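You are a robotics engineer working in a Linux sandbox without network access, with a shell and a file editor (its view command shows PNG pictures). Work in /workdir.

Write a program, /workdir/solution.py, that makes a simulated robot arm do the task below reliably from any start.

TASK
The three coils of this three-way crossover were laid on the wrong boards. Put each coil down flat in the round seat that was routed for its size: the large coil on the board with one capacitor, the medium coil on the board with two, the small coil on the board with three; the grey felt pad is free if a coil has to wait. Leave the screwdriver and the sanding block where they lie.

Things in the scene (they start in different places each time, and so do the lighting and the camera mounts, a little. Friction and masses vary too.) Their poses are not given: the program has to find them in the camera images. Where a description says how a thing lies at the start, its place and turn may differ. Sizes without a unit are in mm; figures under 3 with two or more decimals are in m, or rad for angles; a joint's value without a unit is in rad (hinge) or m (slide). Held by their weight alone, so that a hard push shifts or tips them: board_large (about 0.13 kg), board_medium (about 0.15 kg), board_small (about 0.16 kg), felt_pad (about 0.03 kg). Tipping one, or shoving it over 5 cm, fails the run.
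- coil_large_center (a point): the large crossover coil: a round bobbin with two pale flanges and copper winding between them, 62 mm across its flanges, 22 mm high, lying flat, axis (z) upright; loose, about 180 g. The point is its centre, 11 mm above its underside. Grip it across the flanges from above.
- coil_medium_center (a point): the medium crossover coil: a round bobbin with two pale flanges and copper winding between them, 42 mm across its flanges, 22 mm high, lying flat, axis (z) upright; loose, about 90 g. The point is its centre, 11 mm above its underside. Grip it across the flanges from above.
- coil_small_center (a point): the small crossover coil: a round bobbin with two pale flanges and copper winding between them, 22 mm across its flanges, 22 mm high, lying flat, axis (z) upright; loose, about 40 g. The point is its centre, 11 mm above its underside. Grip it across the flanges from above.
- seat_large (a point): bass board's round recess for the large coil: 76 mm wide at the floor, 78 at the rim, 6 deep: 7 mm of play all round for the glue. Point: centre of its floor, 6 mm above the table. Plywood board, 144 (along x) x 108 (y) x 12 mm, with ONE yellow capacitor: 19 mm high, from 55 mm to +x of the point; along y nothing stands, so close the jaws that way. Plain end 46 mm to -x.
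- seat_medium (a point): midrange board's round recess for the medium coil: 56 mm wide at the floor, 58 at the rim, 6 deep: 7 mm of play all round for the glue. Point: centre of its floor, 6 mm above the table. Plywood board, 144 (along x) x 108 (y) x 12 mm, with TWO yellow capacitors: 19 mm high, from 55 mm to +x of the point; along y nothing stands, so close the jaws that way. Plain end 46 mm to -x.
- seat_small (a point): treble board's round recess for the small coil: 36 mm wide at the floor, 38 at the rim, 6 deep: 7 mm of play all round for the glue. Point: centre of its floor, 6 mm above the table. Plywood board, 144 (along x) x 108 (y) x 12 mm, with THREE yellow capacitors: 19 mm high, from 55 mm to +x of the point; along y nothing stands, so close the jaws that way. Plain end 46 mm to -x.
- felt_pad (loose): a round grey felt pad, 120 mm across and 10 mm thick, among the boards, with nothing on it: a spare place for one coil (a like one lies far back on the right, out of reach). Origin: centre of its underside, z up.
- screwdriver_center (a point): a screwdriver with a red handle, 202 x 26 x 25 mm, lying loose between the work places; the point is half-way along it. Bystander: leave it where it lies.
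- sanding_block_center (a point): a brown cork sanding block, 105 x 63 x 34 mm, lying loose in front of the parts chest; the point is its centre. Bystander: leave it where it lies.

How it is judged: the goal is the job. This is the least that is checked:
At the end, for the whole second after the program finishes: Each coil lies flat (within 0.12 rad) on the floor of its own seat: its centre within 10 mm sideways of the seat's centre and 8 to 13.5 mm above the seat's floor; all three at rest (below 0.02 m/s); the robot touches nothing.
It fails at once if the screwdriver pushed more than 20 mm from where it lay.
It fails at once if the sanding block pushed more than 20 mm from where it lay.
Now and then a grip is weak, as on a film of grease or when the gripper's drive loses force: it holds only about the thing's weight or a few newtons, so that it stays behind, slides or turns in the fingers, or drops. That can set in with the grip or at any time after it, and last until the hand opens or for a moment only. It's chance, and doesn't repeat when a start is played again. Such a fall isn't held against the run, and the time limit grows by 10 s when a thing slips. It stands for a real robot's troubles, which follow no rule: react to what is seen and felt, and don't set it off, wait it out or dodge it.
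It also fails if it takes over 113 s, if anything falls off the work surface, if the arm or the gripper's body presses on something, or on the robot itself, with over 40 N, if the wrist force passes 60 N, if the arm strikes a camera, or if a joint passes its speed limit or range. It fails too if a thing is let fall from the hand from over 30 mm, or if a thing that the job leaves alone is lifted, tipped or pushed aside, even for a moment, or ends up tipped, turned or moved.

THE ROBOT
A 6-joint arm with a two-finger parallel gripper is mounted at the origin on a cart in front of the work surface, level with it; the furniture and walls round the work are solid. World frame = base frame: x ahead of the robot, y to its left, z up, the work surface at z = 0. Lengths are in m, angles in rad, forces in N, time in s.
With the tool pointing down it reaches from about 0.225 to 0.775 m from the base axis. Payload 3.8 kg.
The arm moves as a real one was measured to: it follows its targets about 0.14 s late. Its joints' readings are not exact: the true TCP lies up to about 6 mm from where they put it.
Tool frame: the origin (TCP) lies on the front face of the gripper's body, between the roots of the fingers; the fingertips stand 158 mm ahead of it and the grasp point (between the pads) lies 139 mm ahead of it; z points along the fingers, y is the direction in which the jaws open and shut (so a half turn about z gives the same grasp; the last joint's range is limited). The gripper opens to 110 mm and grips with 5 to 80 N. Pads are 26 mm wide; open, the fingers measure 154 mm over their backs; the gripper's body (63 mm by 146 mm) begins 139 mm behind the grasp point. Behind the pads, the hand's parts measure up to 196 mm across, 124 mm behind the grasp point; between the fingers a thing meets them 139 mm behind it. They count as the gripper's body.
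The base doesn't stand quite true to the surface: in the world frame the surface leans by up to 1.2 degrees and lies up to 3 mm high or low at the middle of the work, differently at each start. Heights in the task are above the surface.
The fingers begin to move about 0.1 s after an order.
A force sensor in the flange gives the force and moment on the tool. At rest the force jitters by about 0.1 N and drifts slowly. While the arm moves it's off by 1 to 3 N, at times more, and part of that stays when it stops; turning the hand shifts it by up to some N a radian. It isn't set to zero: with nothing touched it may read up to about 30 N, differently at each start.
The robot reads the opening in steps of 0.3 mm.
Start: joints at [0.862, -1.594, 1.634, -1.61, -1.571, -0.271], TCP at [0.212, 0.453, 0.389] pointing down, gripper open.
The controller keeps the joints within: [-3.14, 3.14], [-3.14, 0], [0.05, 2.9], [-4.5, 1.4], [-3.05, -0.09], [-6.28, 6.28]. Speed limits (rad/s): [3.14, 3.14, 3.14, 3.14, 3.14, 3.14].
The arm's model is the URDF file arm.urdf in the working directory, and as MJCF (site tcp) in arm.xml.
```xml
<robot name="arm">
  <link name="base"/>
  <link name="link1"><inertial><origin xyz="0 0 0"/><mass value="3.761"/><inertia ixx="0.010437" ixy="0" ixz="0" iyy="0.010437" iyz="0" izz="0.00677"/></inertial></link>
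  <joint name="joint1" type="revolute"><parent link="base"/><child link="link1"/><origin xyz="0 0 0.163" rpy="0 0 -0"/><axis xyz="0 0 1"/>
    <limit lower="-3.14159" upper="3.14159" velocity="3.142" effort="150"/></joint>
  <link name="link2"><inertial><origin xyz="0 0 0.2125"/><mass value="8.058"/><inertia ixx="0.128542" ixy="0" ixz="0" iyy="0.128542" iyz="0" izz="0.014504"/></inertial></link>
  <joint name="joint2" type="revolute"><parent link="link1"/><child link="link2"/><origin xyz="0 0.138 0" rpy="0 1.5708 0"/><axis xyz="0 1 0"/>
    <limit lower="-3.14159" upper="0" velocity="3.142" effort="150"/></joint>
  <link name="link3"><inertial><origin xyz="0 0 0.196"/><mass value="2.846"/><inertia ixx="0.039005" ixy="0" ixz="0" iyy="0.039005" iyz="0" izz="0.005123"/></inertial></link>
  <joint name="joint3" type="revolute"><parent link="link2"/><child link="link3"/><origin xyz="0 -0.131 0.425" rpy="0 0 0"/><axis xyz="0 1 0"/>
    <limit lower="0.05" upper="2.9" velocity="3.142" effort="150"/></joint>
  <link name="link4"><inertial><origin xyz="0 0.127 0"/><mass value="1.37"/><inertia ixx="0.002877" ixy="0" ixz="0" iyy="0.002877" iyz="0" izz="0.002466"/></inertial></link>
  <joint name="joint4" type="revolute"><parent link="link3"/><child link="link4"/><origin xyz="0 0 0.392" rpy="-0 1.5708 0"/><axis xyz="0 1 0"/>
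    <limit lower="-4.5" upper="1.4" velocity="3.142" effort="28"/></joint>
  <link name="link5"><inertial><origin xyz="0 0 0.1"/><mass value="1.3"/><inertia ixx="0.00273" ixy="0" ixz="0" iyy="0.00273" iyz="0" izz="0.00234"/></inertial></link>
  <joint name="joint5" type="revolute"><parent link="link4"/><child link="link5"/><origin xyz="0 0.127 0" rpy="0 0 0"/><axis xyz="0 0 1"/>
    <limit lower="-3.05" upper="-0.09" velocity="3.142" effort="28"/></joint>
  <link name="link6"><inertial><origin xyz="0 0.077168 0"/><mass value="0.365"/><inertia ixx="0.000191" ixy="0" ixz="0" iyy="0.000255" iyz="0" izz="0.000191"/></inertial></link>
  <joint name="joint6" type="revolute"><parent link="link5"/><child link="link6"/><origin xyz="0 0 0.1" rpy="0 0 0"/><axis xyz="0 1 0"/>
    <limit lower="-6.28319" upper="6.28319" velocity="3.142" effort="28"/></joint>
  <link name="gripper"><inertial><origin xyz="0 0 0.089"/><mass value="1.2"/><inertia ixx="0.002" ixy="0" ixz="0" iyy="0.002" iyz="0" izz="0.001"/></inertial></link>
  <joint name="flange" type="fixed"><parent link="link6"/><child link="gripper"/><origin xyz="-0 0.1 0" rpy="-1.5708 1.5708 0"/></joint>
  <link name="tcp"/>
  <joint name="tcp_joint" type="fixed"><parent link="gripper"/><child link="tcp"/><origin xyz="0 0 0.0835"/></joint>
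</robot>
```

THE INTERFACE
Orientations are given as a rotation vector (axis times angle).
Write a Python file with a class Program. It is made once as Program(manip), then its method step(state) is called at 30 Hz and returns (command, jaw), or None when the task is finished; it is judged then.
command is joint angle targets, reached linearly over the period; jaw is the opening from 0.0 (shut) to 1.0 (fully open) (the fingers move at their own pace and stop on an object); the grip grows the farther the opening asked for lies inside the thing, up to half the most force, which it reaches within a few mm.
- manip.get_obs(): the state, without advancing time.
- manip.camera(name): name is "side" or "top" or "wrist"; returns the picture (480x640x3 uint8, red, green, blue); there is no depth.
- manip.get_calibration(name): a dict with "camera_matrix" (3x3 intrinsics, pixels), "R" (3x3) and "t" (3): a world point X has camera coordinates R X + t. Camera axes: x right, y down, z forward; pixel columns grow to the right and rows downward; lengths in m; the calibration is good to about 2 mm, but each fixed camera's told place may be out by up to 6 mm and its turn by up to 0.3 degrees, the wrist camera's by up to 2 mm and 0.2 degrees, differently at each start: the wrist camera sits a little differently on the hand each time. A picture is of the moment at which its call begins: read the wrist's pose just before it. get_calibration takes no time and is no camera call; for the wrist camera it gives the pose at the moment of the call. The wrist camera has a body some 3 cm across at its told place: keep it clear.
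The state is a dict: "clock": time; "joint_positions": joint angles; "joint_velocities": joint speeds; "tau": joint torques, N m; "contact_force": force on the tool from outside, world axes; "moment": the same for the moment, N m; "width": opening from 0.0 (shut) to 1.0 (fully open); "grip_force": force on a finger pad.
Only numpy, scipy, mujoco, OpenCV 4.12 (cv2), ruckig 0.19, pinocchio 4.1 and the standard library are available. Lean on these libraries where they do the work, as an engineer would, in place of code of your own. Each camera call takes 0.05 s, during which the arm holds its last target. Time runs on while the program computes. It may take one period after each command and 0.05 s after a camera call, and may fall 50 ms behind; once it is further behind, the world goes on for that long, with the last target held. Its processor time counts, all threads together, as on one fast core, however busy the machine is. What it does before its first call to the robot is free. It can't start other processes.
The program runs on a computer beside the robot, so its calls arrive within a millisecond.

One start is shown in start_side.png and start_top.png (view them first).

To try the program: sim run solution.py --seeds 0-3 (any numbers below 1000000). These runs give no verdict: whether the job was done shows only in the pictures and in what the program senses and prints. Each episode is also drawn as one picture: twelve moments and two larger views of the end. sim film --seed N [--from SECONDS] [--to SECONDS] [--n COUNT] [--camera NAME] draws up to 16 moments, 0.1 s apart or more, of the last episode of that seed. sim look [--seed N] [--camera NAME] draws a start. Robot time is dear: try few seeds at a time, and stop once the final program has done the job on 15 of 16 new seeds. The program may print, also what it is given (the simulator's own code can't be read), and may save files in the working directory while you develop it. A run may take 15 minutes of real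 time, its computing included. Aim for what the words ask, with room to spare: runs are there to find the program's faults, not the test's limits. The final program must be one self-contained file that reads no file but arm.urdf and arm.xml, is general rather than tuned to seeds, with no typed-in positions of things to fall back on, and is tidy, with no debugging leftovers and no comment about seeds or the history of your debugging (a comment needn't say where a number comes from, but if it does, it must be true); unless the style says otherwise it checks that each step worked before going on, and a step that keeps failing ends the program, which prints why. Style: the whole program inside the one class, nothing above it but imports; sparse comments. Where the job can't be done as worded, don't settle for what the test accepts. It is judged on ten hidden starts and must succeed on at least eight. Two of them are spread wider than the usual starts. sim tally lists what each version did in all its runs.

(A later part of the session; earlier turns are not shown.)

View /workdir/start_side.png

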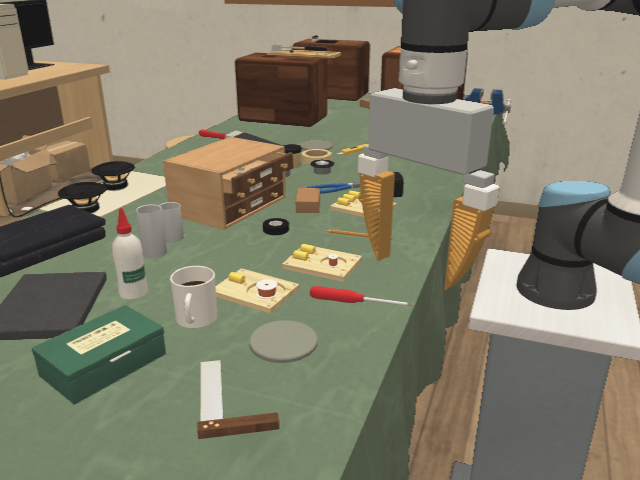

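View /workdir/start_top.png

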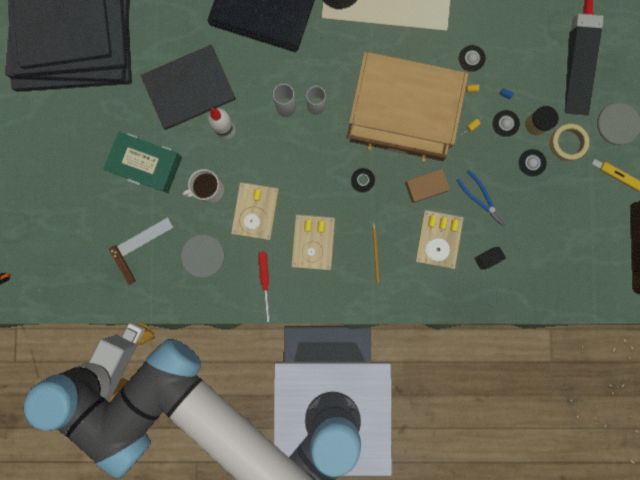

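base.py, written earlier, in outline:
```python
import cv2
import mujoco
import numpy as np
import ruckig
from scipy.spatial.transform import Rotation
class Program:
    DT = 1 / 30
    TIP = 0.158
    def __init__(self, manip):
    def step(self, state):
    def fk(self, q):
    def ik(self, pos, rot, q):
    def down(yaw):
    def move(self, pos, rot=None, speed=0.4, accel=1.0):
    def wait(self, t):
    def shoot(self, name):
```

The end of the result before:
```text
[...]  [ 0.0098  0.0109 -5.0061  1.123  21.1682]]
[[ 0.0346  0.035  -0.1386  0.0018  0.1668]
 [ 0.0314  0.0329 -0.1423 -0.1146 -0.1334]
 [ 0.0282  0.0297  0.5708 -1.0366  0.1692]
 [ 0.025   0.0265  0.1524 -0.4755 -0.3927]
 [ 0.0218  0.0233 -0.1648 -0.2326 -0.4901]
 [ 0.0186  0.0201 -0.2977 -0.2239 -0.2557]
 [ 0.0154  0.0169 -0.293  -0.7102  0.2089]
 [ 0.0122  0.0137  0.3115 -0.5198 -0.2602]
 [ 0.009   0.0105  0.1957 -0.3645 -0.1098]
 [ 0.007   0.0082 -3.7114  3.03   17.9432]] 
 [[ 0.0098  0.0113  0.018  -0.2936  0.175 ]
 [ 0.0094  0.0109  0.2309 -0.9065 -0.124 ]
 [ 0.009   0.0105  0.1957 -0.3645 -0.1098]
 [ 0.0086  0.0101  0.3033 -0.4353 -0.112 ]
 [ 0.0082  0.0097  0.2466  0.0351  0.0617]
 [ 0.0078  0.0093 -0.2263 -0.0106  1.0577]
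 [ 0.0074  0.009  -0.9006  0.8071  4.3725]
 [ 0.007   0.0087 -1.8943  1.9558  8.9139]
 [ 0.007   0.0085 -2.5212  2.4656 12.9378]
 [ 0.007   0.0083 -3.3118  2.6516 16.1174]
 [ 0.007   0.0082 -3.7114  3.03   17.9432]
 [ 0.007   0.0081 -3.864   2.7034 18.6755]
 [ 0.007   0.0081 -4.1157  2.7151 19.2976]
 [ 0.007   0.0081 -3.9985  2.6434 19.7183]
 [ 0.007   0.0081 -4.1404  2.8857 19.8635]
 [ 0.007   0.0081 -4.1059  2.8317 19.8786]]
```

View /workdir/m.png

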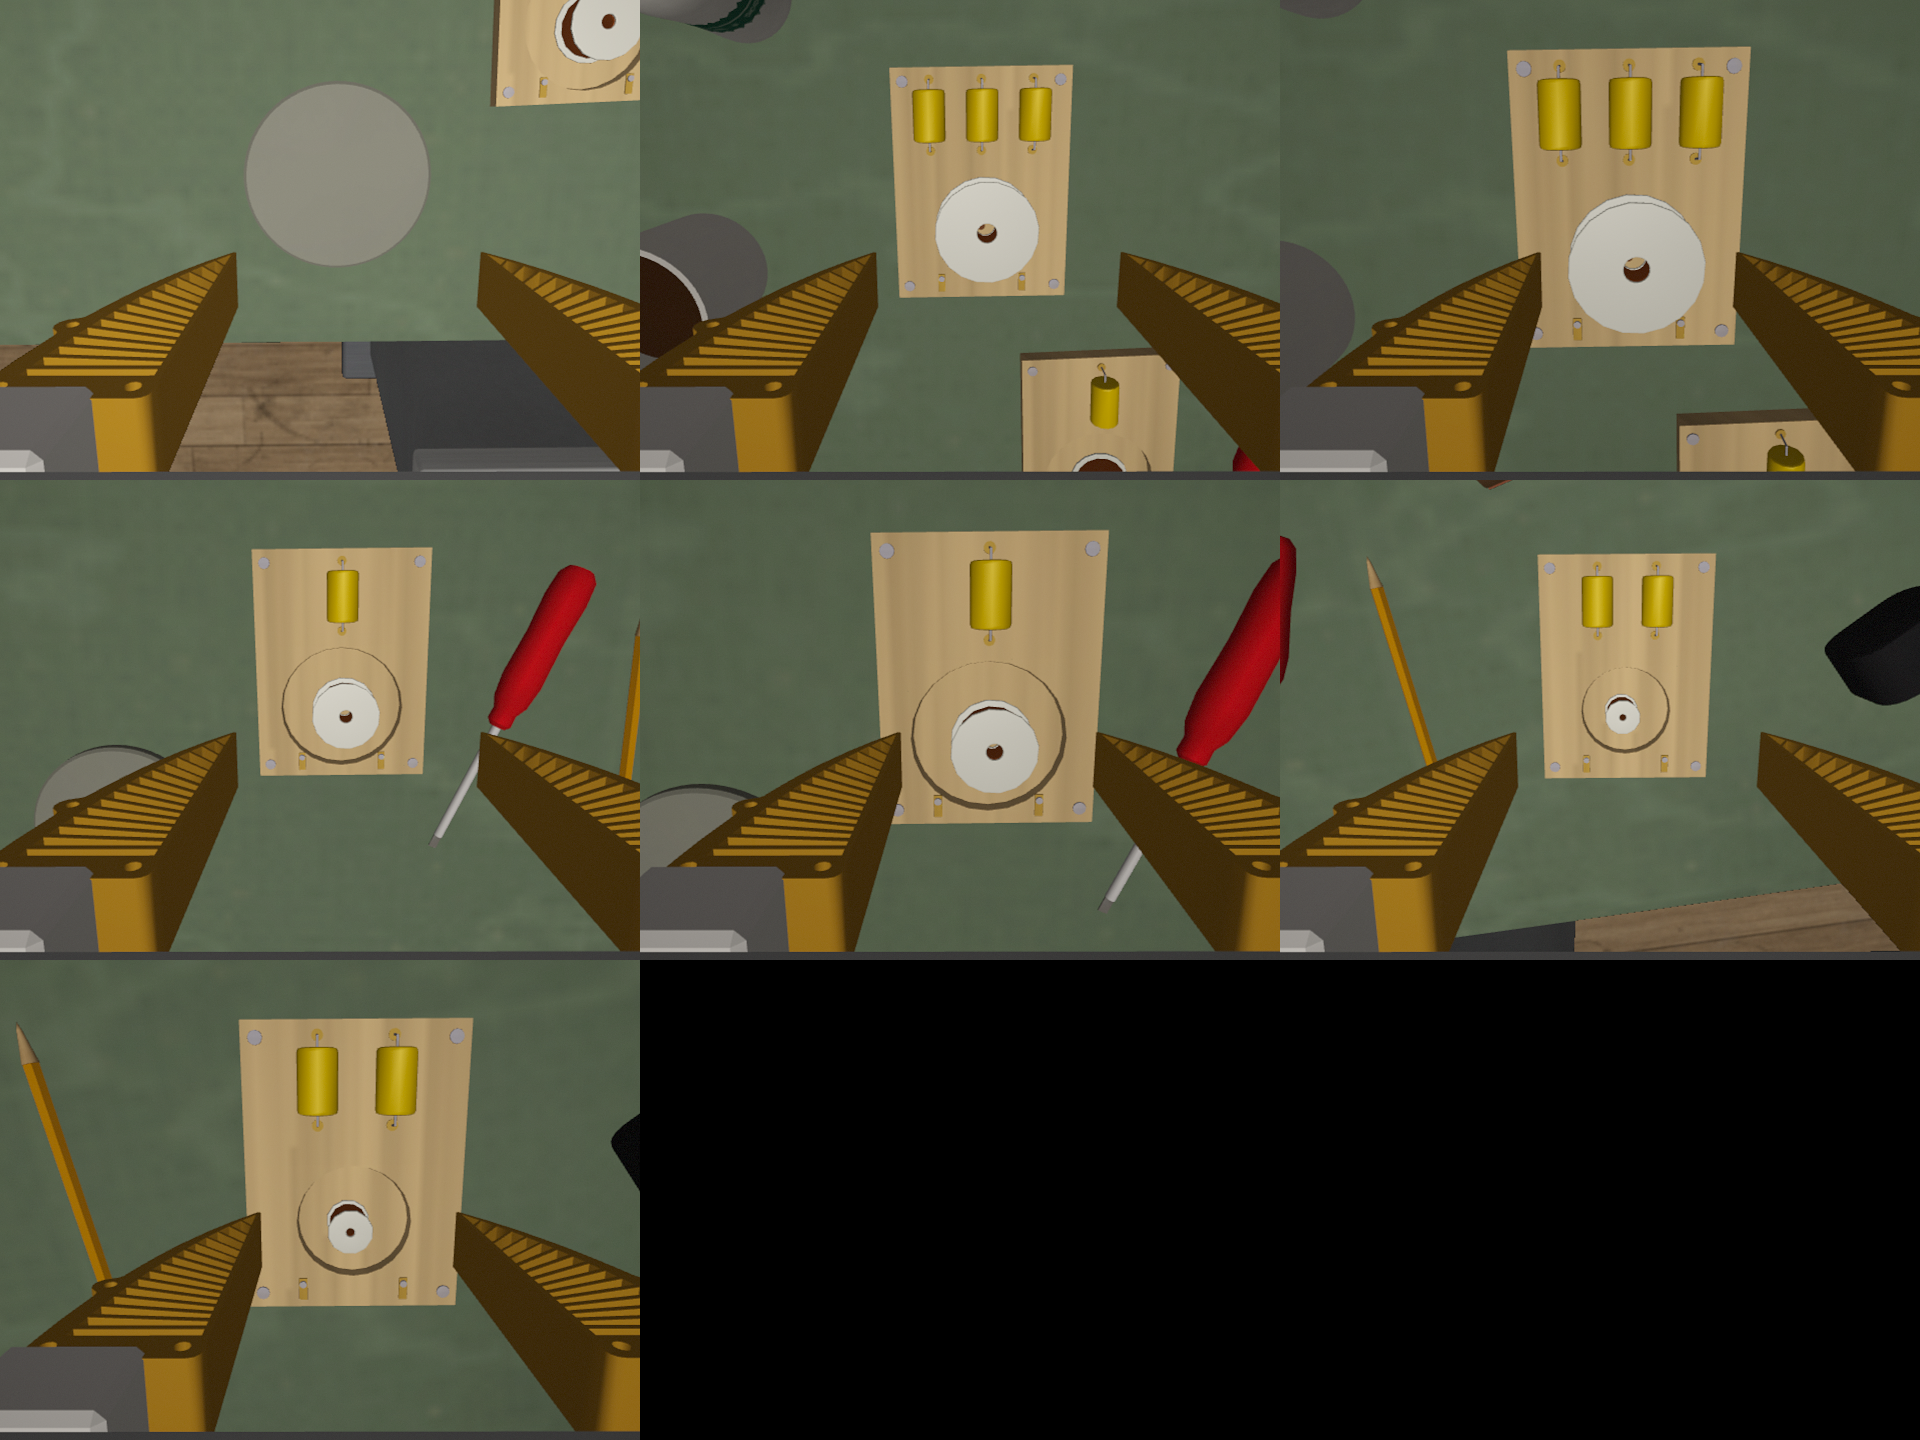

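```bash
cd /workdir; cat > t2.py <<'E'
from base import *
from scipy.optimize import least_squares
import pickle,glob,time
np.set_printoptions(precision=4,suppress=True,linewidth=150)
def project(P,X):
    h=X@P[:,:3].T+P[:,3]; return h[...,:2]/h[...,2:]
def fit(gray,P,outline,x,reaches):
    for reach in reaches:
        pts,out=outline(x)
        uv=project(P,pts); n=project(P,pts+1e-3*out)-uv; n/=np.linalg.norm(n,axis=1)[:,None]
        s=np.arange(-reach,reach+.1,0.5)
        g=(uv[:,None]+s[None,:,None]*n[:,None]).astype(np.float32)
        prof=cv2.remap(gray,g[...,0],g[...,1],cv2.INTER_LINEAR)
        drop=prof[:,:-2]-prof[:,2:]
        k=np.clip(drop.argmax(1),1,drop.shape[1]-2); i=np.arange(len(k))
        a,b,c=drop[i,k-1],drop[i,k],drop[i,k+1]
        off=s[k+1]+0.5*np.clip(0.5*(a-c)/np.minimum(a-2*b+c,-1e-6),-1,1)
        e=uv+off[:,None]*n; ok=b>4
        r=least_squares(lambda x:((project(P,outline(x)[0])-e)*n).sum(1)*ok,x,loss='cauchy',f_scale=max(0.4,reach/8),x_scale='jac')
        x=r.x
    return x,np.mean(ok&(abs(r.fun)<1)),np.median(abs(r.fun))
def board(x):
    t=np.linspace(-.92,.92,24); o=np.ones(24)
    L=np.r_[np.c_[t,o],np.c_[t,-o],np.c_[o,t],np.c_[-o,t]]
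    N=np.trunc(L); R=Rotation.from_euler('z',x[3]).as_matrix()[:,:2]
    return x[:3]+(L*[.072,.054]+[.026,0])@R.T,N@R.T
def circ(r):
    a=np.linspace(0,2*np.pi,60,endpoint=False);N=np.c_[np.cos(a),np.sin(a),0*a]
    return lambda x:(x+r*N,N)
V=[]
for f in sorted(glob.glob('data/p1*')):
    d=pickle.load(open(f,'rb'))
    print('touch',[t[np.argmax(t[:,4]>1.0)-1,1].round(4) for t in d['touch']])
    for isb,p,yaw,(img,P),st in d['looks']:
        g=cv2.GaussianBlur(img.astype(np.float32),(0,0),.7)
        t0=time.time()
        if isb:
            x,q,m=fit(g[...,0].copy(),P,board,np.r_[p[:2],.012,yaw],(25,8,3)); print('board',p,x,q,m,time.time()-t0)
            hsv=cv2.cvtColor(img,cv2.COLOR_RGB2HSV); u,v=project(P,x[:3]).astype(int)
            w=((hsv[...,1]<45)&(hsv[...,2]>140)).astype(np.uint8); w[:,:u-80]=0;w[:,u+80:]=0
            n,l,s,c=cv2.connectedComponentsWithStats(w); k=1+s[1:,4].argmax()
            rr=s[k,2]/2*(p[2]+.2)/503; r=min((.011,.021,.031),key=lambda a:abs(a-rr))
            z=x[2]+(.022 if r>.03 else .016)
            xy=np.linalg.solve(np.c_[P[:,:2],-np.r_[c[k],1]],-P[:,2]*z-P[:,3])[:2]
            y,q,m=fit(g[...,2].copy(),P,circ(r),np.r_[xy,z],(8,3,2)); print('    coil',r,y-x[:3],q,m, img[l==k].mean(0), img[v-70,u+60])
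            u,v=project(P,y).astype(int); V.append(cv2.resize(img[v-80:v+80,u-80:u+80,::-1],None,fx=3,fy=3,interpolation=cv2.INTER_NEAREST))
        else:
            x,q,m=fit(g[...,0].copy(),P,circ(.06),np.r_[p[:2]+[.03,0],.01],(25,8,3)); print('pad',p,x,q,m)
cv2.imwrite('m.png',np.vstack([np.hstack(V[i:i+4]) for i in (0,4,8)]))
E
python t2.py
```

View /workdir/m.png

```text
touch [np.float64(0.0174), np.float64(0.0121), np.float64(0.0097)]
pad [0.347 0.218 0.11 ] [ 0.3819  0.224  -0.0002] 1.0 0.10489024295431243
board [0.658 0.155 0.11 ] [0.6638 0.159  0.0191 0.0167] 0.9375 0.18299159931025843 0.014565467834472656
    coil 0.031 [ 0.0011 -0.0023  0.0195] 0.7333333333333333 0.34380031035952463 [198.9848 196.0669 185.2701] [181 156 110]
board [0.658 0.155 0.035] [0.6637 0.1593 0.0187 0.0168] 0.7083333333333334 0.17649524904189307 0.01523280143737793
    coil 0.031 [-0.0001 -0.0028  0.018 ] 0.7666666666666667 0.15886548487128277 [186.7545 183.9011 173.0649] [177 151 106]
board [0.4696 0.0694 0.11  ] [0.4746 0.0732 0.0142 0.0455] 0.9479166666666666 0.19336510619399994 0.011865377426147461
    coil 0.021 [-0.0051 -0.0028  0.0056] 0.95 0.25978103510116823 [203.5815 200.5887 189.7354] [175 149 106]
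board [0.4696 0.0694 0.035 ] [0.4746 0.0735 0.0137 0.0454] 0.78125 0.15178456228782689 0.01521611213684082
    coil 0.021 [-0.0045 -0.0028  0.0098] 0.9166666666666666 0.19571558406176015 [190.5423 187.6515 176.7341] [174 148 105]
board [ 0.4187 -0.2637  0.11  ] [ 0.4209 -0.2632  0.0115 -0.1424] 1.0 0.18004386711555087 0.011865377426147461
    coil 0.011 [-0.0034  0.0025  0.003 ] 0.9666666666666667 0.13238025852452107 [201.2245 198.0796 187.0765] [176 151 106]
board [ 0.4187 -0.2637  0.035 ] [ 0.421  -0.263   0.0109 -0.1404] 0.75 0.14675872434568749 0.011760711669921875
    coil 0.011 [-0.0036  0.0024  0.0058] 1.0 0.19473268774910812 [189.6106 186.6806 175.7725] [182 155 109]
touch [np.float64(0.0165), np.float64(0.0137), np.float64(0.0105)]
pad [0.403 0.232 0.11 ] [0.4322 0.2301 0.0091] 0.8833333333333333 0.24276149563745858
board [0.6422 0.0654 0.11  ] [ 0.6407  0.0615  0.0168 -0.1473] 1.0 0.11709401213152375 0.009209632873535156
    coil 0.031 [ 0.0003 -0.0026  0.0255] 0.55 0.7405450987690214 [182.6414 179.0231 171.6901] [184 163 123]
board [0.6422 0.0654 0.035 ] [ 0.6405  0.0618  0.0164 -0.147 ] 0.8854166666666666 0.15224163792039003 0.010791540145874023
    coil 0.031 [-0.0029 -0.0032  0.0186] 0.7166666666666667 0.1455831610049226 [169.864  166.3473 159.1609] [169 148 109]
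board [ 0.4291 -0.0107  0.11  ] [ 0.4276 -0.0153  0.0144 -0.1731] 1.0 0.11987046826544158 0.009561300277709961
    coil 0.021 [0.0077 0.0027 0.0249] 0.65 0.5042521366234035 [186.5693 182.8974 175.5191] [181 160 120]
board [ 0.4291 -0.0107  0.035 ] [ 0.4275 -0.0149  0.0139 -0.1726] 0.875 0.14883798917641777 0.009923458099365234
    coil 0.021 [0.0023 0.0018 0.0102] 0.9833333333333333 0.2080612125980953 [174.0683 170.4749 163.2701] [164 144 105]
board [ 0.4284 -0.2397  0.11  ] [ 0.425  -0.2465  0.0114 -0.1893] 1.0 0.10823504153853863 0.009125232696533203
    coil 0.011 [-0.0015 -0.0008  0.003 ] 0.9666666666666667 0.2235721270281717 [185.0911 181.2702 173.8731] [172 151 111]
board [ 0.4284 -0.2397  0.035 ] [ 0.425  -0.246   0.011  -0.1897] 0.9270833333333334 0.11285075421727866 0.011589288711547852
    coil 0.011 [-0.0014 -0.0008  0.0068] 0.9666666666666667 0.19269858633885498 [173.2195 169.6166 162.4483] [171 150 111]
```

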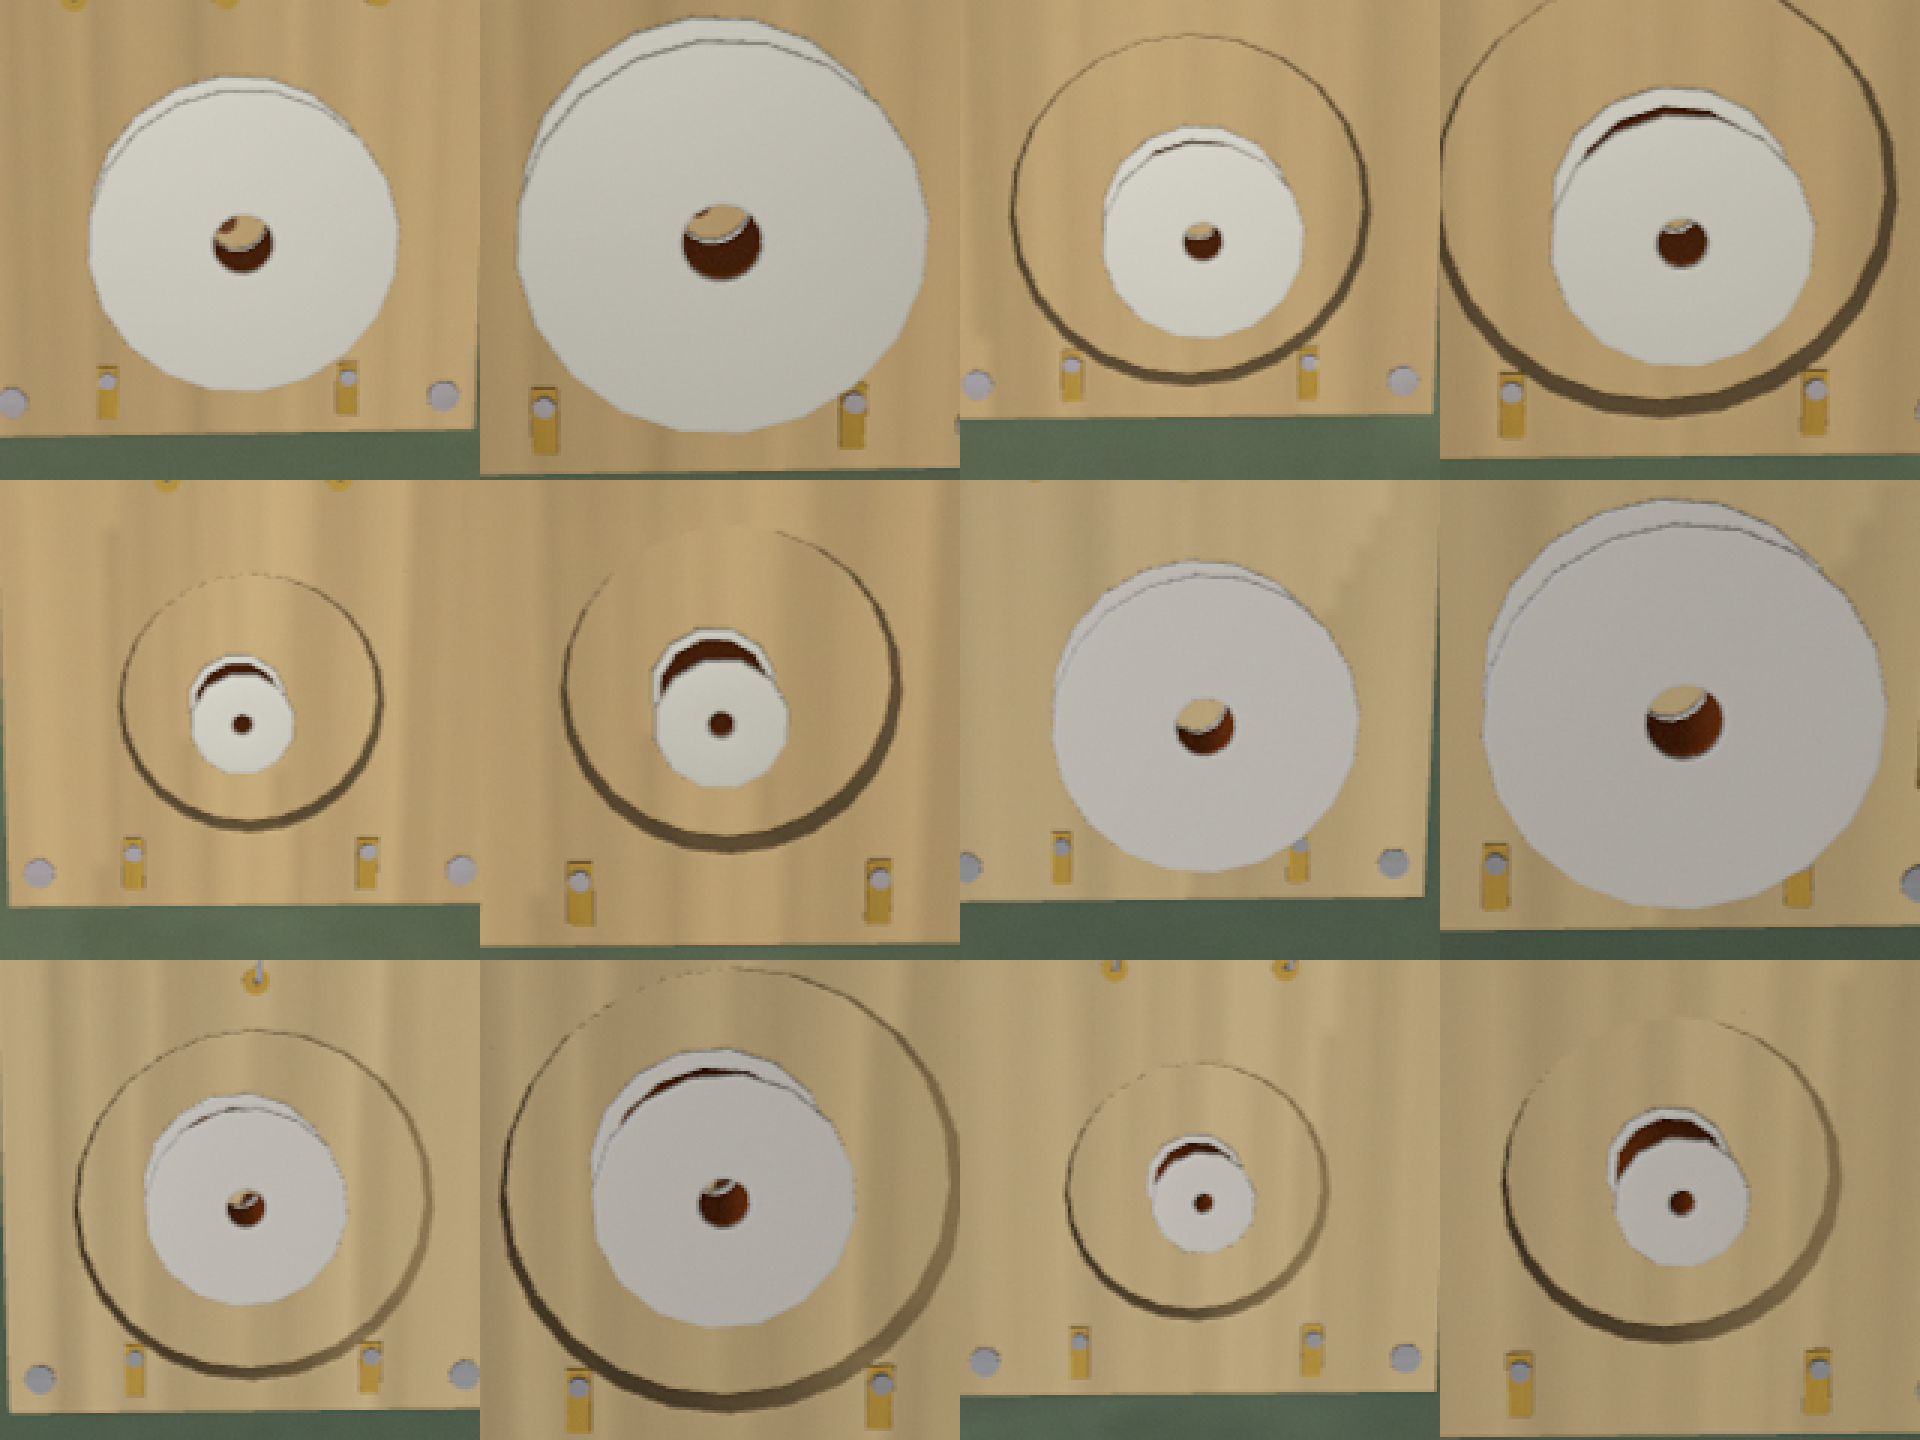

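```bash
cd /workdir; cat > solution.py <<'E'
import cv2
import mujoco
import numpy as np
import ruckig
from scipy.optimize import least_squares
from scipy.spatial.transform import Rotation


class Program:
    """Puts the three coils in their seats. Each action is a generator that yields once per period."""

    class Stuck(Exception):
        pass

    DT = 1 / 30
    UP = np.array([0.0, 0.0, 1.0])
    TIP = 0.158  # all hand positions are of the point between the fingertips
    STROKE = 0.110
    REACH = (0.235, 0.77)
    RADIUS = {"large": 0.031, "medium": 0.021, "small": 0.011}
    CAPACITORS = {1: "large", 2: "medium", 3: "small"}
    HALF_HEIGHT = 0.011
    BOARD_HALF = np.array([0.072, 0.054])
    BOARD_SHIFT = 0.026  # from the seat to the board's centre
    BOARD_HEIGHT, SEAT_DEPTH, PLAY = 0.012, 0.006, 0.007
    PAD_RADIUS, PAD_HEIGHT = 0.060, 0.010
    HOVER, CARRY, CARRY_HIGH = 0.130, 0.062, 0.150
    MAP_CELL, MAP_SIZE = 0.002, (700, 340)
    MAP = np.array([[0, -MAP_CELL, 0.9], [-MAP_CELL, 0, 0.7], [0, 0, 1]])  # map pixel to world x, y
    MAX_TRIES = 6

    def __init__(self, manip):
        self.manip = manip
        self.model = mujoco.MjModel.from_xml_path("arm.xml")
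        self.data = mujoco.MjData(self.model)
        self.state = manip.get_obs()
        self.q = np.array(self.state["joint_positions"], float)
        self.pos, self.rot = self.fk(self.q)
        self.opening = self.STROKE
        self.places = {}  # name: x, y, top z and yaw of a board at its seat, or of the pad
        self.coils = {}  # name: centre, axis
        self.job = self.run()

    def step(self, state):
        self.state = state
        try:
            next(self.job)
        except StopIteration:
            return None
        return self.q.copy(), float(np.clip(self.opening / self.STROKE, 0, 1))

    # Motion

    def fk(self, q):
        self.data.qpos[:] = q
        mujoco.mj_kinematics(self.model, self.data)
        rot = self.data.site_xmat[0].reshape(3, 3).copy()
        return self.data.site_xpos[0] + self.TIP * rot[:, 2], rot

    def ik(self, pos, rot, q):
        jac = np.zeros((6, 6))
        low, high = self.model.jnt_range.T
        for _ in range(40):
            p, r = self.fk(q)
            err = np.r_[pos - p, Rotation.from_matrix(rot @ r.T).as_rotvec()]
            if np.abs(err).max() < 1e-5:
                return q if np.all((q > low + 0.05) & (q < high - 0.05)) else None
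            mujoco.mj_comPos(self.model, self.data)
            mujoco.mj_jac(self.model, self.data, jac[:3], jac[3:], p, self.model.site_bodyid[0])
            q = q + np.clip(np.linalg.solve(jac.T @ jac + 1e-6 * np.eye(6), jac.T @ err), -0.3, 0.3)
        return None

    @staticmethod
    def down(yaw):
        """Hand pointing down, its camera on the side of the heading yaw."""
        return Rotation.from_euler("z", yaw).as_matrix() @ np.diag([-1.0, 1.0, -1.0])

    def move(self, goal, rot=None, speed=0.45, accel=1.3, via=None, until=None):
        """Moves straight, or curving towards via. Returns True if until() cut the move short."""
        p0, r0 = self.pos, self.rot
        via = (p0 + goal) / 2 if via is None else via
        turn = Rotation.from_matrix((r0 if rot is None else rot) @ r0.T).as_rotvec()
        span = max(np.linalg.norm(via - p0) + np.linalg.norm(goal - via), 0.25 * np.linalg.norm(turn), 1e-4)
        otg, inp, out = ruckig.Ruckig(1, self.DT), ruckig.InputParameter(1), ruckig.OutputParameter(1)
        inp.current_position, inp.target_position = [0.0], [span]
        inp.max_velocity, inp.max_acceleration, inp.max_jerk = [speed], [accel], [8 * accel]
        cut, result = False, ruckig.Result.Working
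        while result == ruckig.Result.Working:
            if until and not cut and until():
                if speed < 0.03:
                    return True
                cut = True
                inp.control_interface = ruckig.ControlInterface.Velocity
                inp.max_acceleration, inp.max_jerk = [2.0], [40.0]
            result = otg.update(inp, out)
            out.pass_to_input(inp)
            s = min(out.new_position[0] / span, 1.0)
            pos, r = self.curve(p0, via, goal, s), Rotation.from_rotvec(s * turn).as_matrix() @ r0
            q = self.ik(pos, r, self.q)
            if q is None or np.abs(q - self.q).max() > 2.8 * self.DT:
                raise self.Stuck(f"the arm cannot reach {np.round(goal, 3)}")
            self.q, self.pos, self.rot = q, pos, r
            yield
        return cut

    @staticmethod
    def curve(start, via, goal, s):
        return (1 - s) ** 2 * start + 2 * s * (1 - s) * via + s**2 * goal

    def wait(self, seconds):
        for _ in range(round(seconds / self.DT)):
            yield

    def settle(self):
        yield from self.wait(0.2)
        for _ in range(20):
            if np.abs(self.state["joint_positions"] - self.q).max() < 6e-4:
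                return
            yield

    def width(self):
        return self.state["width"] * self.STROKE

    def set_jaws(self, opening):
        self.opening = opening
        yield from self.wait(0.2)
        recent = []
        for _ in range(60):
            recent = recent[-3:] + [self.width()]
            if len(recent) == 4 and np.ptp(recent) < 5e-4:
                return
            yield

    def rise(self):
        if self.pos[2] < self.HOVER - 0.02:
            yield from self.move(np.r_[self.pos[:2], self.HOVER])

    def hover(self, xy, yaw, height=HOVER):
        yield from self.rise()
        self.opening = self.STROKE
        distance = np.linalg.norm(xy)
        xy = xy * np.clip(distance, self.REACH[0] + 0.05, self.REACH[1] - 0.3 * (height - 0.1)) / distance
        yield from self.move(np.r_[xy, height], self.down(yaw))
        yield from self.settle()
        return self.shoot("wrist")

    def feel_down(self, z, threshold):
        """Creeps down to height z. Returns True if it met something first."""
        yield from self.settle()
        forces = []
        for _ in range(3):
            forces.append(self.state["contact_force"][2])
            yield
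        limit = np.mean(forces) + threshold
        return (yield from self.move(np.r_[self.pos[:2], z], speed=0.015, accel=0.5,
                                     until=lambda: self.state["contact_force"][2] > limit))

    # Geometry

    @staticmethod
    def heading(yaw):
        return np.array([np.cos(yaw), np.sin(yaw)])

    @staticmethod
    def project(camera, points):
        h = points @ camera[:, :3].T + camera[:, 3]
        return h[..., :2] / h[..., 2:]

    @staticmethod
    def eye(camera):
        return -np.linalg.solve(camera[:, :3], camera[:, 3])

    def on_plane(self, camera, pixel, z):
        eye, ray = self.eye(camera), np.linalg.solve(camera[:, :3], np.r_[pixel, 1])
        return eye + ray * (z - eye[2]) / ray[2]

    def on_map(self, grid, xy):
        cell = np.round((xy - self.MAP[:2, 2]) @ np.linalg.inv(self.MAP[:2, :2]).T).astype(int)
        cell = np.clip(cell, 0, np.array(self.MAP_SIZE) - 1)
        return grid[cell[..., 1], cell[..., 0]]

    def local(self, name, xy):
        place = self.places[name]
        return (xy - place[:2]) @ Rotation.from_euler("z", place[3]).as_matrix()[:2, :2]

    def place_under(self, xy):
        for name in self.places:
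            at = self.local(name, xy)
            if name == "pad" and np.linalg.norm(at) < self.PAD_RADIUS:
                return name
            if name != "pad" and np.all(np.abs(at - [self.BOARD_SHIFT, 0]) < self.BOARD_HALF):
                return name
        return None

    def table(self, xy):
        """Table height from the places measured so far, with a slight pull towards level."""
        rows = [np.r_[p[:2] - xy, 1] for p in self.places.values()] + [[0.03, 0, 0], [0, 0.03, 0]]
        z = [p[2] - (self.PAD_HEIGHT if n == "pad" else self.BOARD_HEIGHT) for n, p in self.places.items()]
        return np.linalg.lstsq(np.array(rows), np.r_[z, 0, 0], rcond=None)[0][2]

    def ground(self, xy, radius):
        """Height at which a flat disc of this radius comes to rest."""
        name = self.place_under(xy)
        if name is None:
            return self.table(xy)
        off = np.linalg.norm(self.local(name, xy))
        sunk = name != "pad" and off + radius < self.RADIUS[name] + self.PLAY + 0.002
        return self.places[name][2] - self.SEAT_DEPTH * sunk

    # Vision

    def shoot(self, name):
        cal = self.manip.get_calibration(name)
        return self.manip.camera(name), np.asarray(cal["camera_matrix"]) @ np.c_[cal["R"], cal["t"]]

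    def plan_view(self, shot, z):
        """The picture as a map of the plane at height z: its Lab colours less those of the cloth."""
        image, camera = shot
        plane = np.c_[camera[:, :2], camera[:, 2] * z + camera[:, 3]]
        flat = cv2.warpPerspective(image, plane @ self.MAP, self.MAP_SIZE,
                                   flags=cv2.INTER_LINEAR | cv2.WARP_INVERSE_MAP)
        lab = cv2.cvtColor(cv2.GaussianBlur(flat, (0, 0), 0.8).astype(np.float32) / 255, cv2.COLOR_RGB2Lab)
        sample = lab[::4, ::4].reshape(-1, 3)
        return lab - np.median(sample[sample[:, 1] < -4], axis=0)

    def find_places(self, lab):
        found = {}
        light, red, yellow = cv2.split(lab)
        for is_board, mask in ((True, (light > 10) & (red > 3) | (yellow > 30)),
                               (False, (red + 0.5 * light > 5.5) & (red > 2.5) & (yellow < 4))):
            mask = cv2.morphologyEx(mask.astype(np.uint8), cv2.MORPH_OPEN, np.ones((3, 3)))
            cv2.drawContours(mask, cv2.findContours(mask, cv2.RETR_EXTERNAL, cv2.CHAIN_APPROX_NONE)[0], -1, 1, -1)
            mask = cv2.morphologyEx(mask, cv2.MORPH_OPEN, cv2.getStructuringElement(cv2.MORPH_ELLIPSE, (17, 17)))
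            for contour in cv2.findContours(mask, cv2.RETR_EXTERNAL, cv2.CHAIN_APPROX_NONE)[0]:
                pixel, size, angle = cv2.minAreaRect(contour)
                centre = (self.MAP @ np.r_[pixel, 1])[:2]
                half = np.array([max(size), min(size)]) * self.MAP_CELL / 2
                if np.linalg.norm(centre) > self.REACH[1] + 0.06:
                    continue
                if not is_board:
                    if np.abs(half - self.PAD_RADIUS).max() < 0.008:
                        found["pad"] = np.r_[centre, self.PAD_HEIGHT, 0]
                elif np.abs(half - self.BOARD_HALF).max() < 0.008:
                    inside = cv2.drawContours(np.zeros_like(mask), [contour], -1, 1, -1) > 0
                    cans = inside & (yellow > np.median(yellow[inside]) + 22)
                    _, _, stats, spots = cv2.connectedComponentsWithStats(cans.astype(np.uint8))
                    spots = spots[1:][stats[1:, cv2.CC_STAT_AREA] > 50]
                    if len(spots) in self.CAPACITORS:
                        along = self.heading(np.radians(angle + 90 * (size[0] < size[1])))
                        along *= np.sign(along @ (spots.mean(axis=0) - pixel))
                        along = self.MAP[:2, :2] @ along / self.MAP_CELL
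                        found[self.CAPACITORS[len(spots)]] = np.r_[
                            centre - self.BOARD_SHIFT * along, self.BOARD_HEIGHT, np.arctan2(along[1], along[0])]
        return found

    def outline(self, name, place):
        """Points on the edge of a board or of the pad, and their outward directions."""
        if name == "pad":
            normals = self.heading(np.linspace(0, 2 * np.pi, 96, endpoint=False)).T
            return place[:3] + np.c_[self.PAD_RADIUS * normals, np.full(96, -0.002)], np.c_[normals, np.zeros(96)]
        t, one = np.linspace(-0.92, 0.92, 24), np.ones(24)
        unit = np.r_[np.c_[t, one], np.c_[t, -one], np.c_[one, t], np.c_[-one, t]]
        axes = Rotation.from_euler("z", place[3]).as_matrix()[:, :2].T
        return place[:3] + (unit * self.BOARD_HALF + [self.BOARD_SHIFT, 0]) @ axes, np.trunc(unit) @ axes

    def fit_place(self, shot, name, place):
        """Fits a place's outline to the edges in the picture; its apparent size gives its height."""
        image, camera = shot
        image = cv2.GaussianBlur(image.astype(np.float32), (0, 0), 1.0)
        channel = 3 * (image[..., 0] - image[..., 1]) if name == "pad" else image[..., 0].copy()
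        for reach in (28, 12, 4):
            points, outward = self.outline(name, place)
            pixels = self.project(camera, points)
            normals = self.project(camera, points + 1e-3 * outward) - pixels
            normals /= np.linalg.norm(normals, axis=1, keepdims=True)
            steps = np.arange(-reach, reach + 0.1, 0.25)
            grid = (pixels[:, None] + steps[:, None] * normals[:, None]).astype(np.float32)
            profile = cv2.remap(channel, grid[..., 0], grid[..., 1], cv2.INTER_LINEAR)
            fall = profile[:, :-8] - profile[:, 8:]
            edges = pixels + steps[fall.argmax(axis=1) + 4, None] * normals
            seen = fall.max(axis=1) > 10
            fit = least_squares(
                lambda x: seen * np.sum((self.project(camera, self.outline(name, x)[0]) - edges) * normals, axis=1),
                place, loss="cauchy", f_scale=reach / 8, x_scale=0.01, max_nfev=20)
            place = fit.x
        if name == "pad":
            place[3] = 0.0
        return place if np.mean(seen & (np.abs(fit.fun) < 1.2)) > 0.6 and abs(place[2]) < 0.035 else None

    def coil_colours(self, image):
        """Soft masks of pale flange and of copper."""
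        rgb = image.astype(np.float32)
        r, g, b = cv2.split(rgb)
        cloth = np.median(g[::4, ::4][(g > 1.08 * r)[::4, ::4]])
        pale = np.clip((b / (r + 1) - 0.72) / 0.12, 0, 1) * np.clip((np.minimum(r, g) / cloth - 1.35) / 0.25, 0, 1)
        copper = (r > 1.7 * g) & (g > 1.2 * b) & (r > 25)
        return np.dstack([pale, copper.astype(np.float32)])

    def draw_coil(self, camera, size, radius, centre, axis):
        """The masks that a coil in this pose would give."""
        axis = axis * np.sign(axis @ (self.eye(camera) - centre))
        side = np.cross(axis, np.eye(3)[np.argmin(np.abs(axis))])
        side /= np.linalg.norm(side)
        ring = self.heading(np.linspace(0, 2 * np.pi, 24, endpoint=False)).T @ [side, np.cross(axis, side)]
        canvas = np.zeros((2 * size[1], 2 * size[0], 3), np.uint8)
        outer, inner = self.HALF_HEIGHT, self.HALF_HEIGHT - 0.002
        for share, z0, z1, colour in ((0.98, -outer, -inner, (255, 0, 0)), (0.86, -inner, inner, (0, 255, 0)),
                                      (0.98, inner, outer, (255, 0, 0)), (0.2, outer, outer, (0, 160, 0))):
            points = centre + np.r_[share * radius * ring + z0 * axis, share * radius * ring + z1 * axis]
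            hull = cv2.convexHull(np.round(16 * (2 * self.project(camera, points) + 0.5)).astype(np.int32))
            cv2.fillConvexPoly(canvas, hull, colour, cv2.LINE_8, 4)
        return cv2.resize(canvas, size, interpolation=cv2.INTER_AREA)[..., :2].astype(np.float32) / 255

    def crop(self, masks, camera, centre, radius):
        """A 48-pixel square of the masks round a coil, and the camera that would take it."""
        pixel = self.project(camera, centre)
        half = np.linalg.norm(self.project(camera, centre + [radius + 0.012, 0, 0]) - pixel)
        zoom = 24 / half
        warp = np.array([[zoom, 0, 23.5 - zoom * pixel[0]], [0, zoom, 23.5 - zoom * pixel[1]], [0, 0, 1]])
        fine = np.array([[3, 0, 1], [0, 3, 1]]) @ warp
        patch = cv2.resize(cv2.warpAffine(masks, fine, (144, 144)), (48, 48), interpolation=cv2.INTER_AREA)
        return patch, warp @ camera

    def fit_coil(self, views, radius, centre, axis, free=(0, 1, 2, 3, 4)):
        """Matches the drawn coil to the views. Returns its centre, axis and share of mismatch."""
        crops = [self.crop(masks, camera, centre, radius) for masks, camera in views]
        lean = np.linalg.svd(axis[None])[2][1:]

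        def pose(x):
            full = np.zeros(5)
            full[list(free)] = x - 1
            tipped = axis + 0.5 * full[3:] @ lean
            return centre + full[:3] * [0.01, 0.01, 0.04], tipped / np.linalg.norm(tipped)

        def residual(x, blur):
            return np.concatenate([
                cv2.GaussianBlur(self.draw_coil(camera, (48, 48), radius, *pose(x)) - patch, (0, 0), blur).ravel()
                for patch, camera in crops]).astype(float)

        def jacobian(x, blur):
            steps = 0.04 * blur * np.eye(len(x))
            return np.stack([residual(x + d, blur) - residual(x - d, blur) for d in steps], axis=1) / (0.08 * blur)

        x = np.ones(len(free))
        for blur in (2.5, 1.0):
            x = least_squares(residual, x, jacobian, args=(blur,), method="lm", max_nfev=6, xtol=3e-3).x
        centre, axis = pose(x)
        area = sum(self.draw_coil(camera, (48, 48), radius, centre, axis).sum() for _, camera in crops)
        return centre, axis * np.copysign(1, axis[2]), np.sum(residual(x, 1.0) ** 2) / max(area, 1)
E
cat > t3.py <<'E'
from solution import *
import pickle,glob,time
np.set_printoptions(precision=4,suppress=True,linewidth=150)
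p=Program.__new__(Program)
for f in sorted(glob.glob('data/p0*'))[1:]:
    d=pickle.load(open(f,'rb')); img,c=d['top']
    print(p.find_places(p.plan_view((img,c['camera_matrix']@np.c_[c['R'],c['t']]),.012)))
V=[]
for f in sorted(glob.glob('data/p1*')):
    d=pickle.load(open(f,'rb'))
    p.places=p.find_places(p.plan_view(d['top'],.012))
    for isb,pos,yaw,shot,st in d['looks']:
        n=p.place_under(pos[:2]); t0=time.time()
        x=p.fit_place(shot,n,p.places[n]); print(n,p.places[n],x,time.time()-t0)
        if x is None: continue
        if pos[2]>.1: p.places[n]=x
        if isb:
            r=dict(large=.021,medium=.011,small=.031)[n]
            m=p.coil_colours(shot[0]); c0=np.r_[x[:2],p.ground(x[:2],r)+.011]; t0=time.time()
            c,a,e=p.fit_coil([(m,shot[1])],r,c0,p.UP); print('   ',r,c-c0,a,e,time.time()-t0)
            c2,a2,e=p.fit_coil([(m,shot[1])],r,c0,p.UP,(0,1)); print('   ',r,c2-c0,a2,e)
            pa,cam=p.crop(m,shot[1],c,r); dr=p.draw_coil(cam,(48,48),r,c,a)
            V.append(np.vstack([np.dstack([k[...,0],k[...,0],k[...,0]+k[...,1]]) for k in (pa,dr,abs(pa-dr))]))
    pad=p.places.pop('pad'); print('pad by plane',p.table(pad[:2])+.01,pad)
cv2.imwrite('m.png',cv2.resize(np.hstack(V).clip(0,1)*255,None,fx=3,fy=3,interpolation=0))
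E
OMP_NUM_THREADS=1 python t3.py
```

View /workdir/m.png

```text
{'medium': array([ 0.4252, -0.0038,  0.012 , -0.2063]), 'small': array([ 0.4597,  0.3107,  0.012 , -0.1218]), 'large': array([ 0.6609,  0.0909,  0.012 , -0.0997]), 'pad': array([ 0.374, -0.239,  0.01 ,  0.   ])}
{'medium': array([ 0.4181, -0.2646,  0.012 , -0.1526]), 'large': array([0.4693, 0.0697, 0.012 , 0.0345]), 'small': array([0.659, 0.155, 0.012, 0.   ]), 'pad': array([0.378, 0.218, 0.01 , 0.   ])}
{'medium': array([ 0.428 , -0.2402,  0.012 , -0.1974]), 'large': array([ 0.4293, -0.011 ,  0.012 , -0.1799]), 'small': array([ 0.6428,  0.0652,  0.012 , -0.155 ]), 'pad': array([0.4335, 0.2335, 0.01  , 0.    ])}
{'large': array([ 0.3902,  0.2801,  0.012 , -0.1853]), 'medium': array([ 0.4217, -0.2649,  0.012 , -0.1471]), 'small': array([0.679, 0.117, 0.012, 0.   ]), 'pad': array([0.424, 0.018, 0.01 , 0.   ])}
{'medium': array([ 0.4411,  0.117 ,  0.012 , -0.0713]), 'large': array([ 0.4662, -0.2296,  0.012 , -0.0526]), 'small': array([0.6425, 0.1872, 0.012 , 0.1599]), 'pad': array([0.394, 0.278, 0.01 , 0.   ])}
{'large': array([ 0.4442, -0.2343,  0.012 , -0.1185]), 'medium': array([ 0.4598, -0.0072,  0.012 ,  0.1419]), 'small': array([ 0.511 ,  0.1594,  0.012 , -0.088 ]), 'pad': array([0.699, 0.15 , 0.01 , 0.   ])}
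{'large': array([ 0.3244, -0.2701,  0.012 ,  0.1244]), 'medium': array([ 0.4258,  0.0018,  0.012 , -0.0555]), 'small': array([ 0.6243,  0.1212,  0.012 , -0.1067]), 'pad': array([0.476, 0.201, 0.01 , 0.   ])}
{'large': array([0.4429, 0.2778, 0.012 , 0.1171]), 'medium': array([0.4459, 0.0227, 0.012 , 0.1781]), 'small': array([ 0.6337,  0.2139,  0.012 , -0.1974]), 'pad': array([ 0.366, -0.317,  0.01 ,  0.   ])}
{'small': array([ 0.4034,  0.3481,  0.012 , -0.0768]), 'medium': array([ 0.4094, -0.2522,  0.012 ,  0.1526]), 'large': array([ 0.4252,  0.0171,  0.012 , -0.1526]), 'pad': array([0.67 , 0.042, 0.01 , 0.   ])}
{'medium': array([ 0.3205,  0.3301,  0.012 , -0.1614]), 'large': array([ 0.3933, -0.2756,  0.012 , -0.2154]), 'small': array([0.421, 0.113, 0.012, 0.   ]), 'pad': array([0.614, 0.078, 0.01 , 0.   ])}
{'large': array([ 0.4223, -0.271 ,  0.012 , -0.1471]), 'medium': array([ 0.4498,  0.2502,  0.012 , -0.1651]), 'small': array([0.6943, 0.1233, 0.012 , 0.02  ]), 'pad': array([ 0.4415, -0.0165,  0.01  ,  0.    ])}
{'small': array([ 0.364 , -0.2896,  0.012 ,  0.1386]), 'large': array([ 0.4076,  0.2623,  0.012 , -0.1107]), 'medium': array([ 0.501 ,  0.0282,  0.012 , -0.209 ]), 'pad': array([0.58 , 0.156, 0.01 , 0.   ])}
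pad [0.378 0.218 0.01  0.   ] [0.3833 0.2245 0.0103 0.    ] 0.026062726974487305
small [0.659 0.155 0.012 0.   ] [0.6638 0.1589 0.0191 0.0164] 0.01650214195251465
    0.031 [ 0.0008 -0.0023 -0.0025] [-0.0655 -0.009   0.9978] 0.04310226933826222 0.020713090896606445
    0.031 [ 0.0013 -0.002   0.    ] [0. 0. 1.] 0.04082646765583217
small [0.6638 0.1589 0.0191 0.0164] [0.6637 0.1592 0.0188 0.0166] 0.013460636138916016
    0.031 [ 0.0007 -0.0025 -0.0017] [-0.0489  0.004   0.9988] 0.046310010012864944 0.019992589950561523
    0.031 [ 0.0013 -0.0023  0.    ] [0. 0. 1.] 0.04695544051733931
large [0.4693 0.0697 0.012  0.0345] [0.4746 0.0731 0.0144 0.0438] 0.01393747329711914
    0.021 [-0.0032 -0.0023 -0.0034] [-0.0078  0.0119  0.9999] 0.0947992599463591 0.023144006729125977
    0.021 [-0.0024 -0.002   0.    ] [0. 0. 1.] 0.09277540664215969
large [0.4746 0.0731 0.0144 0.0438] [0.4746 0.0735 0.0137 0.0441] 0.013919830322265625
    0.021 [-0.0035 -0.0025 -0.0035] [0.0008 0.0013 1.    ] 0.0994128841859837 0.023462772369384766
    0.021 [-0.0024 -0.0022  0.    ] [0. 0. 1.] 0.10365846163449086
medium [ 0.4181 -0.2646  0.012  -0.1526] [ 0.4209 -0.2633  0.0114 -0.1413] 0.013747692108154297
    0.011 [-0.0031  0.0025 -0.0112] [0.007  0.0015 1.    ] 0.1698076317735798 0.0229032039642334
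    0.011 [-0.0004  0.0027  0.    ] [0. 0. 1.] 0.18279295170088805
medium [ 0.4209 -0.2633  0.0114 -0.1413] [ 0.421  -0.263   0.011  -0.1406] 0.013907909393310547
    0.011 [-0.0037  0.0025 -0.0106] [0.0038 0.0035 1.    ] 0.18546335581972423 0.025353670120239258
    0.011 [-0.0006  0.0028  0.    ] [0. 0. 1.] 0.21545398064456403
pad by plane 0.01139400204005368 [0.3833 0.2245 0.0103 0.    ]
pad [0.4335 0.2335 0.01   0.    ] [0.4325 0.2296 0.0151 0.    ] 0.021068334579467773
small [ 0.6428  0.0652  0.012  -0.155 ] [ 0.6407  0.0615  0.0168 -0.1474] 0.013096332550048828
    0.031 [-0.0019 -0.0031 -0.0004] [-0.0413 -0.0118  0.9991] 0.07187872017232012 0.02192974090576172
    0.031 [-0.0018 -0.003   0.    ] [0. 0. 1.] 0.07012885120995295
small [ 0.6407  0.0615  0.0168 -0.1474] [ 0.6405  0.0618  0.0163 -0.1468] 0.010751485824584961
    0.031 [-0.0022 -0.0029 -0.0017] [-0.0176 -0.0076  0.9998] 0.061438182101803816 0.0186614990234375
    0.031 [-0.0017 -0.0029  0.    ] [0. 0. 1.] 0.06306030028361219
large [ 0.4293 -0.011   0.012  -0.1799] [ 0.4277 -0.0153  0.0143 -0.1732] 0.012043476104736328
    0.021 [ 0.0034  0.002  -0.0026] [ 0.0114 -0.0111  0.9999] 0.17042983679377194 0.01591038703918457
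    0.021 [0.0042 0.0021 0.    ] [0. 0. 1.] 0.19391603819671924
large [ 0.4277 -0.0153  0.0143 -0.1732] [ 0.4276 -0.0149  0.0138 -0.1732] 0.010960102081298828
    0.021 [ 0.0034  0.002  -0.0024] [0.02   0.0022 0.9998] 0.17946545334633512 0.0254824161529541
    0.021 [0.0043 0.0021 0.    ] [0. 0. 1.] 0.18137751505581276
medium [ 0.428  -0.2402  0.012  -0.1974] [ 0.425  -0.2465  0.0112 -0.1897] 0.014511585235595703
    0.011 [-0.0008 -0.0007 -0.0085] [0.0185 0.0026 0.9998] 0.0660342754813204 0.021038055419921875
    0.011 [ 0.0013 -0.0004  0.    ] [0. 0. 1.] 0.0715688307622578
medium [ 0.425  -0.2465  0.0112 -0.1897] [ 0.4251 -0.2461  0.0109 -0.1897] 0.010463953018188477
    0.011 [-0.0016 -0.0008 -0.009 ] [ 0.0098 -0.0002  1.    ] 0.07089069703449741 0.0230712890625
    0.011 [ 0.0013 -0.0004  0.    ] [0. 0. 1.] 0.0929054800896818
pad by plane 0.015549693524179679 [0.4325 0.2296 0.0151 0.    ]
[ WARN:0@1.368] global loadsave.cpp:1063 imwrite_ Unsupported depth image for selected encoder is fallbacked to CV_8U.
```

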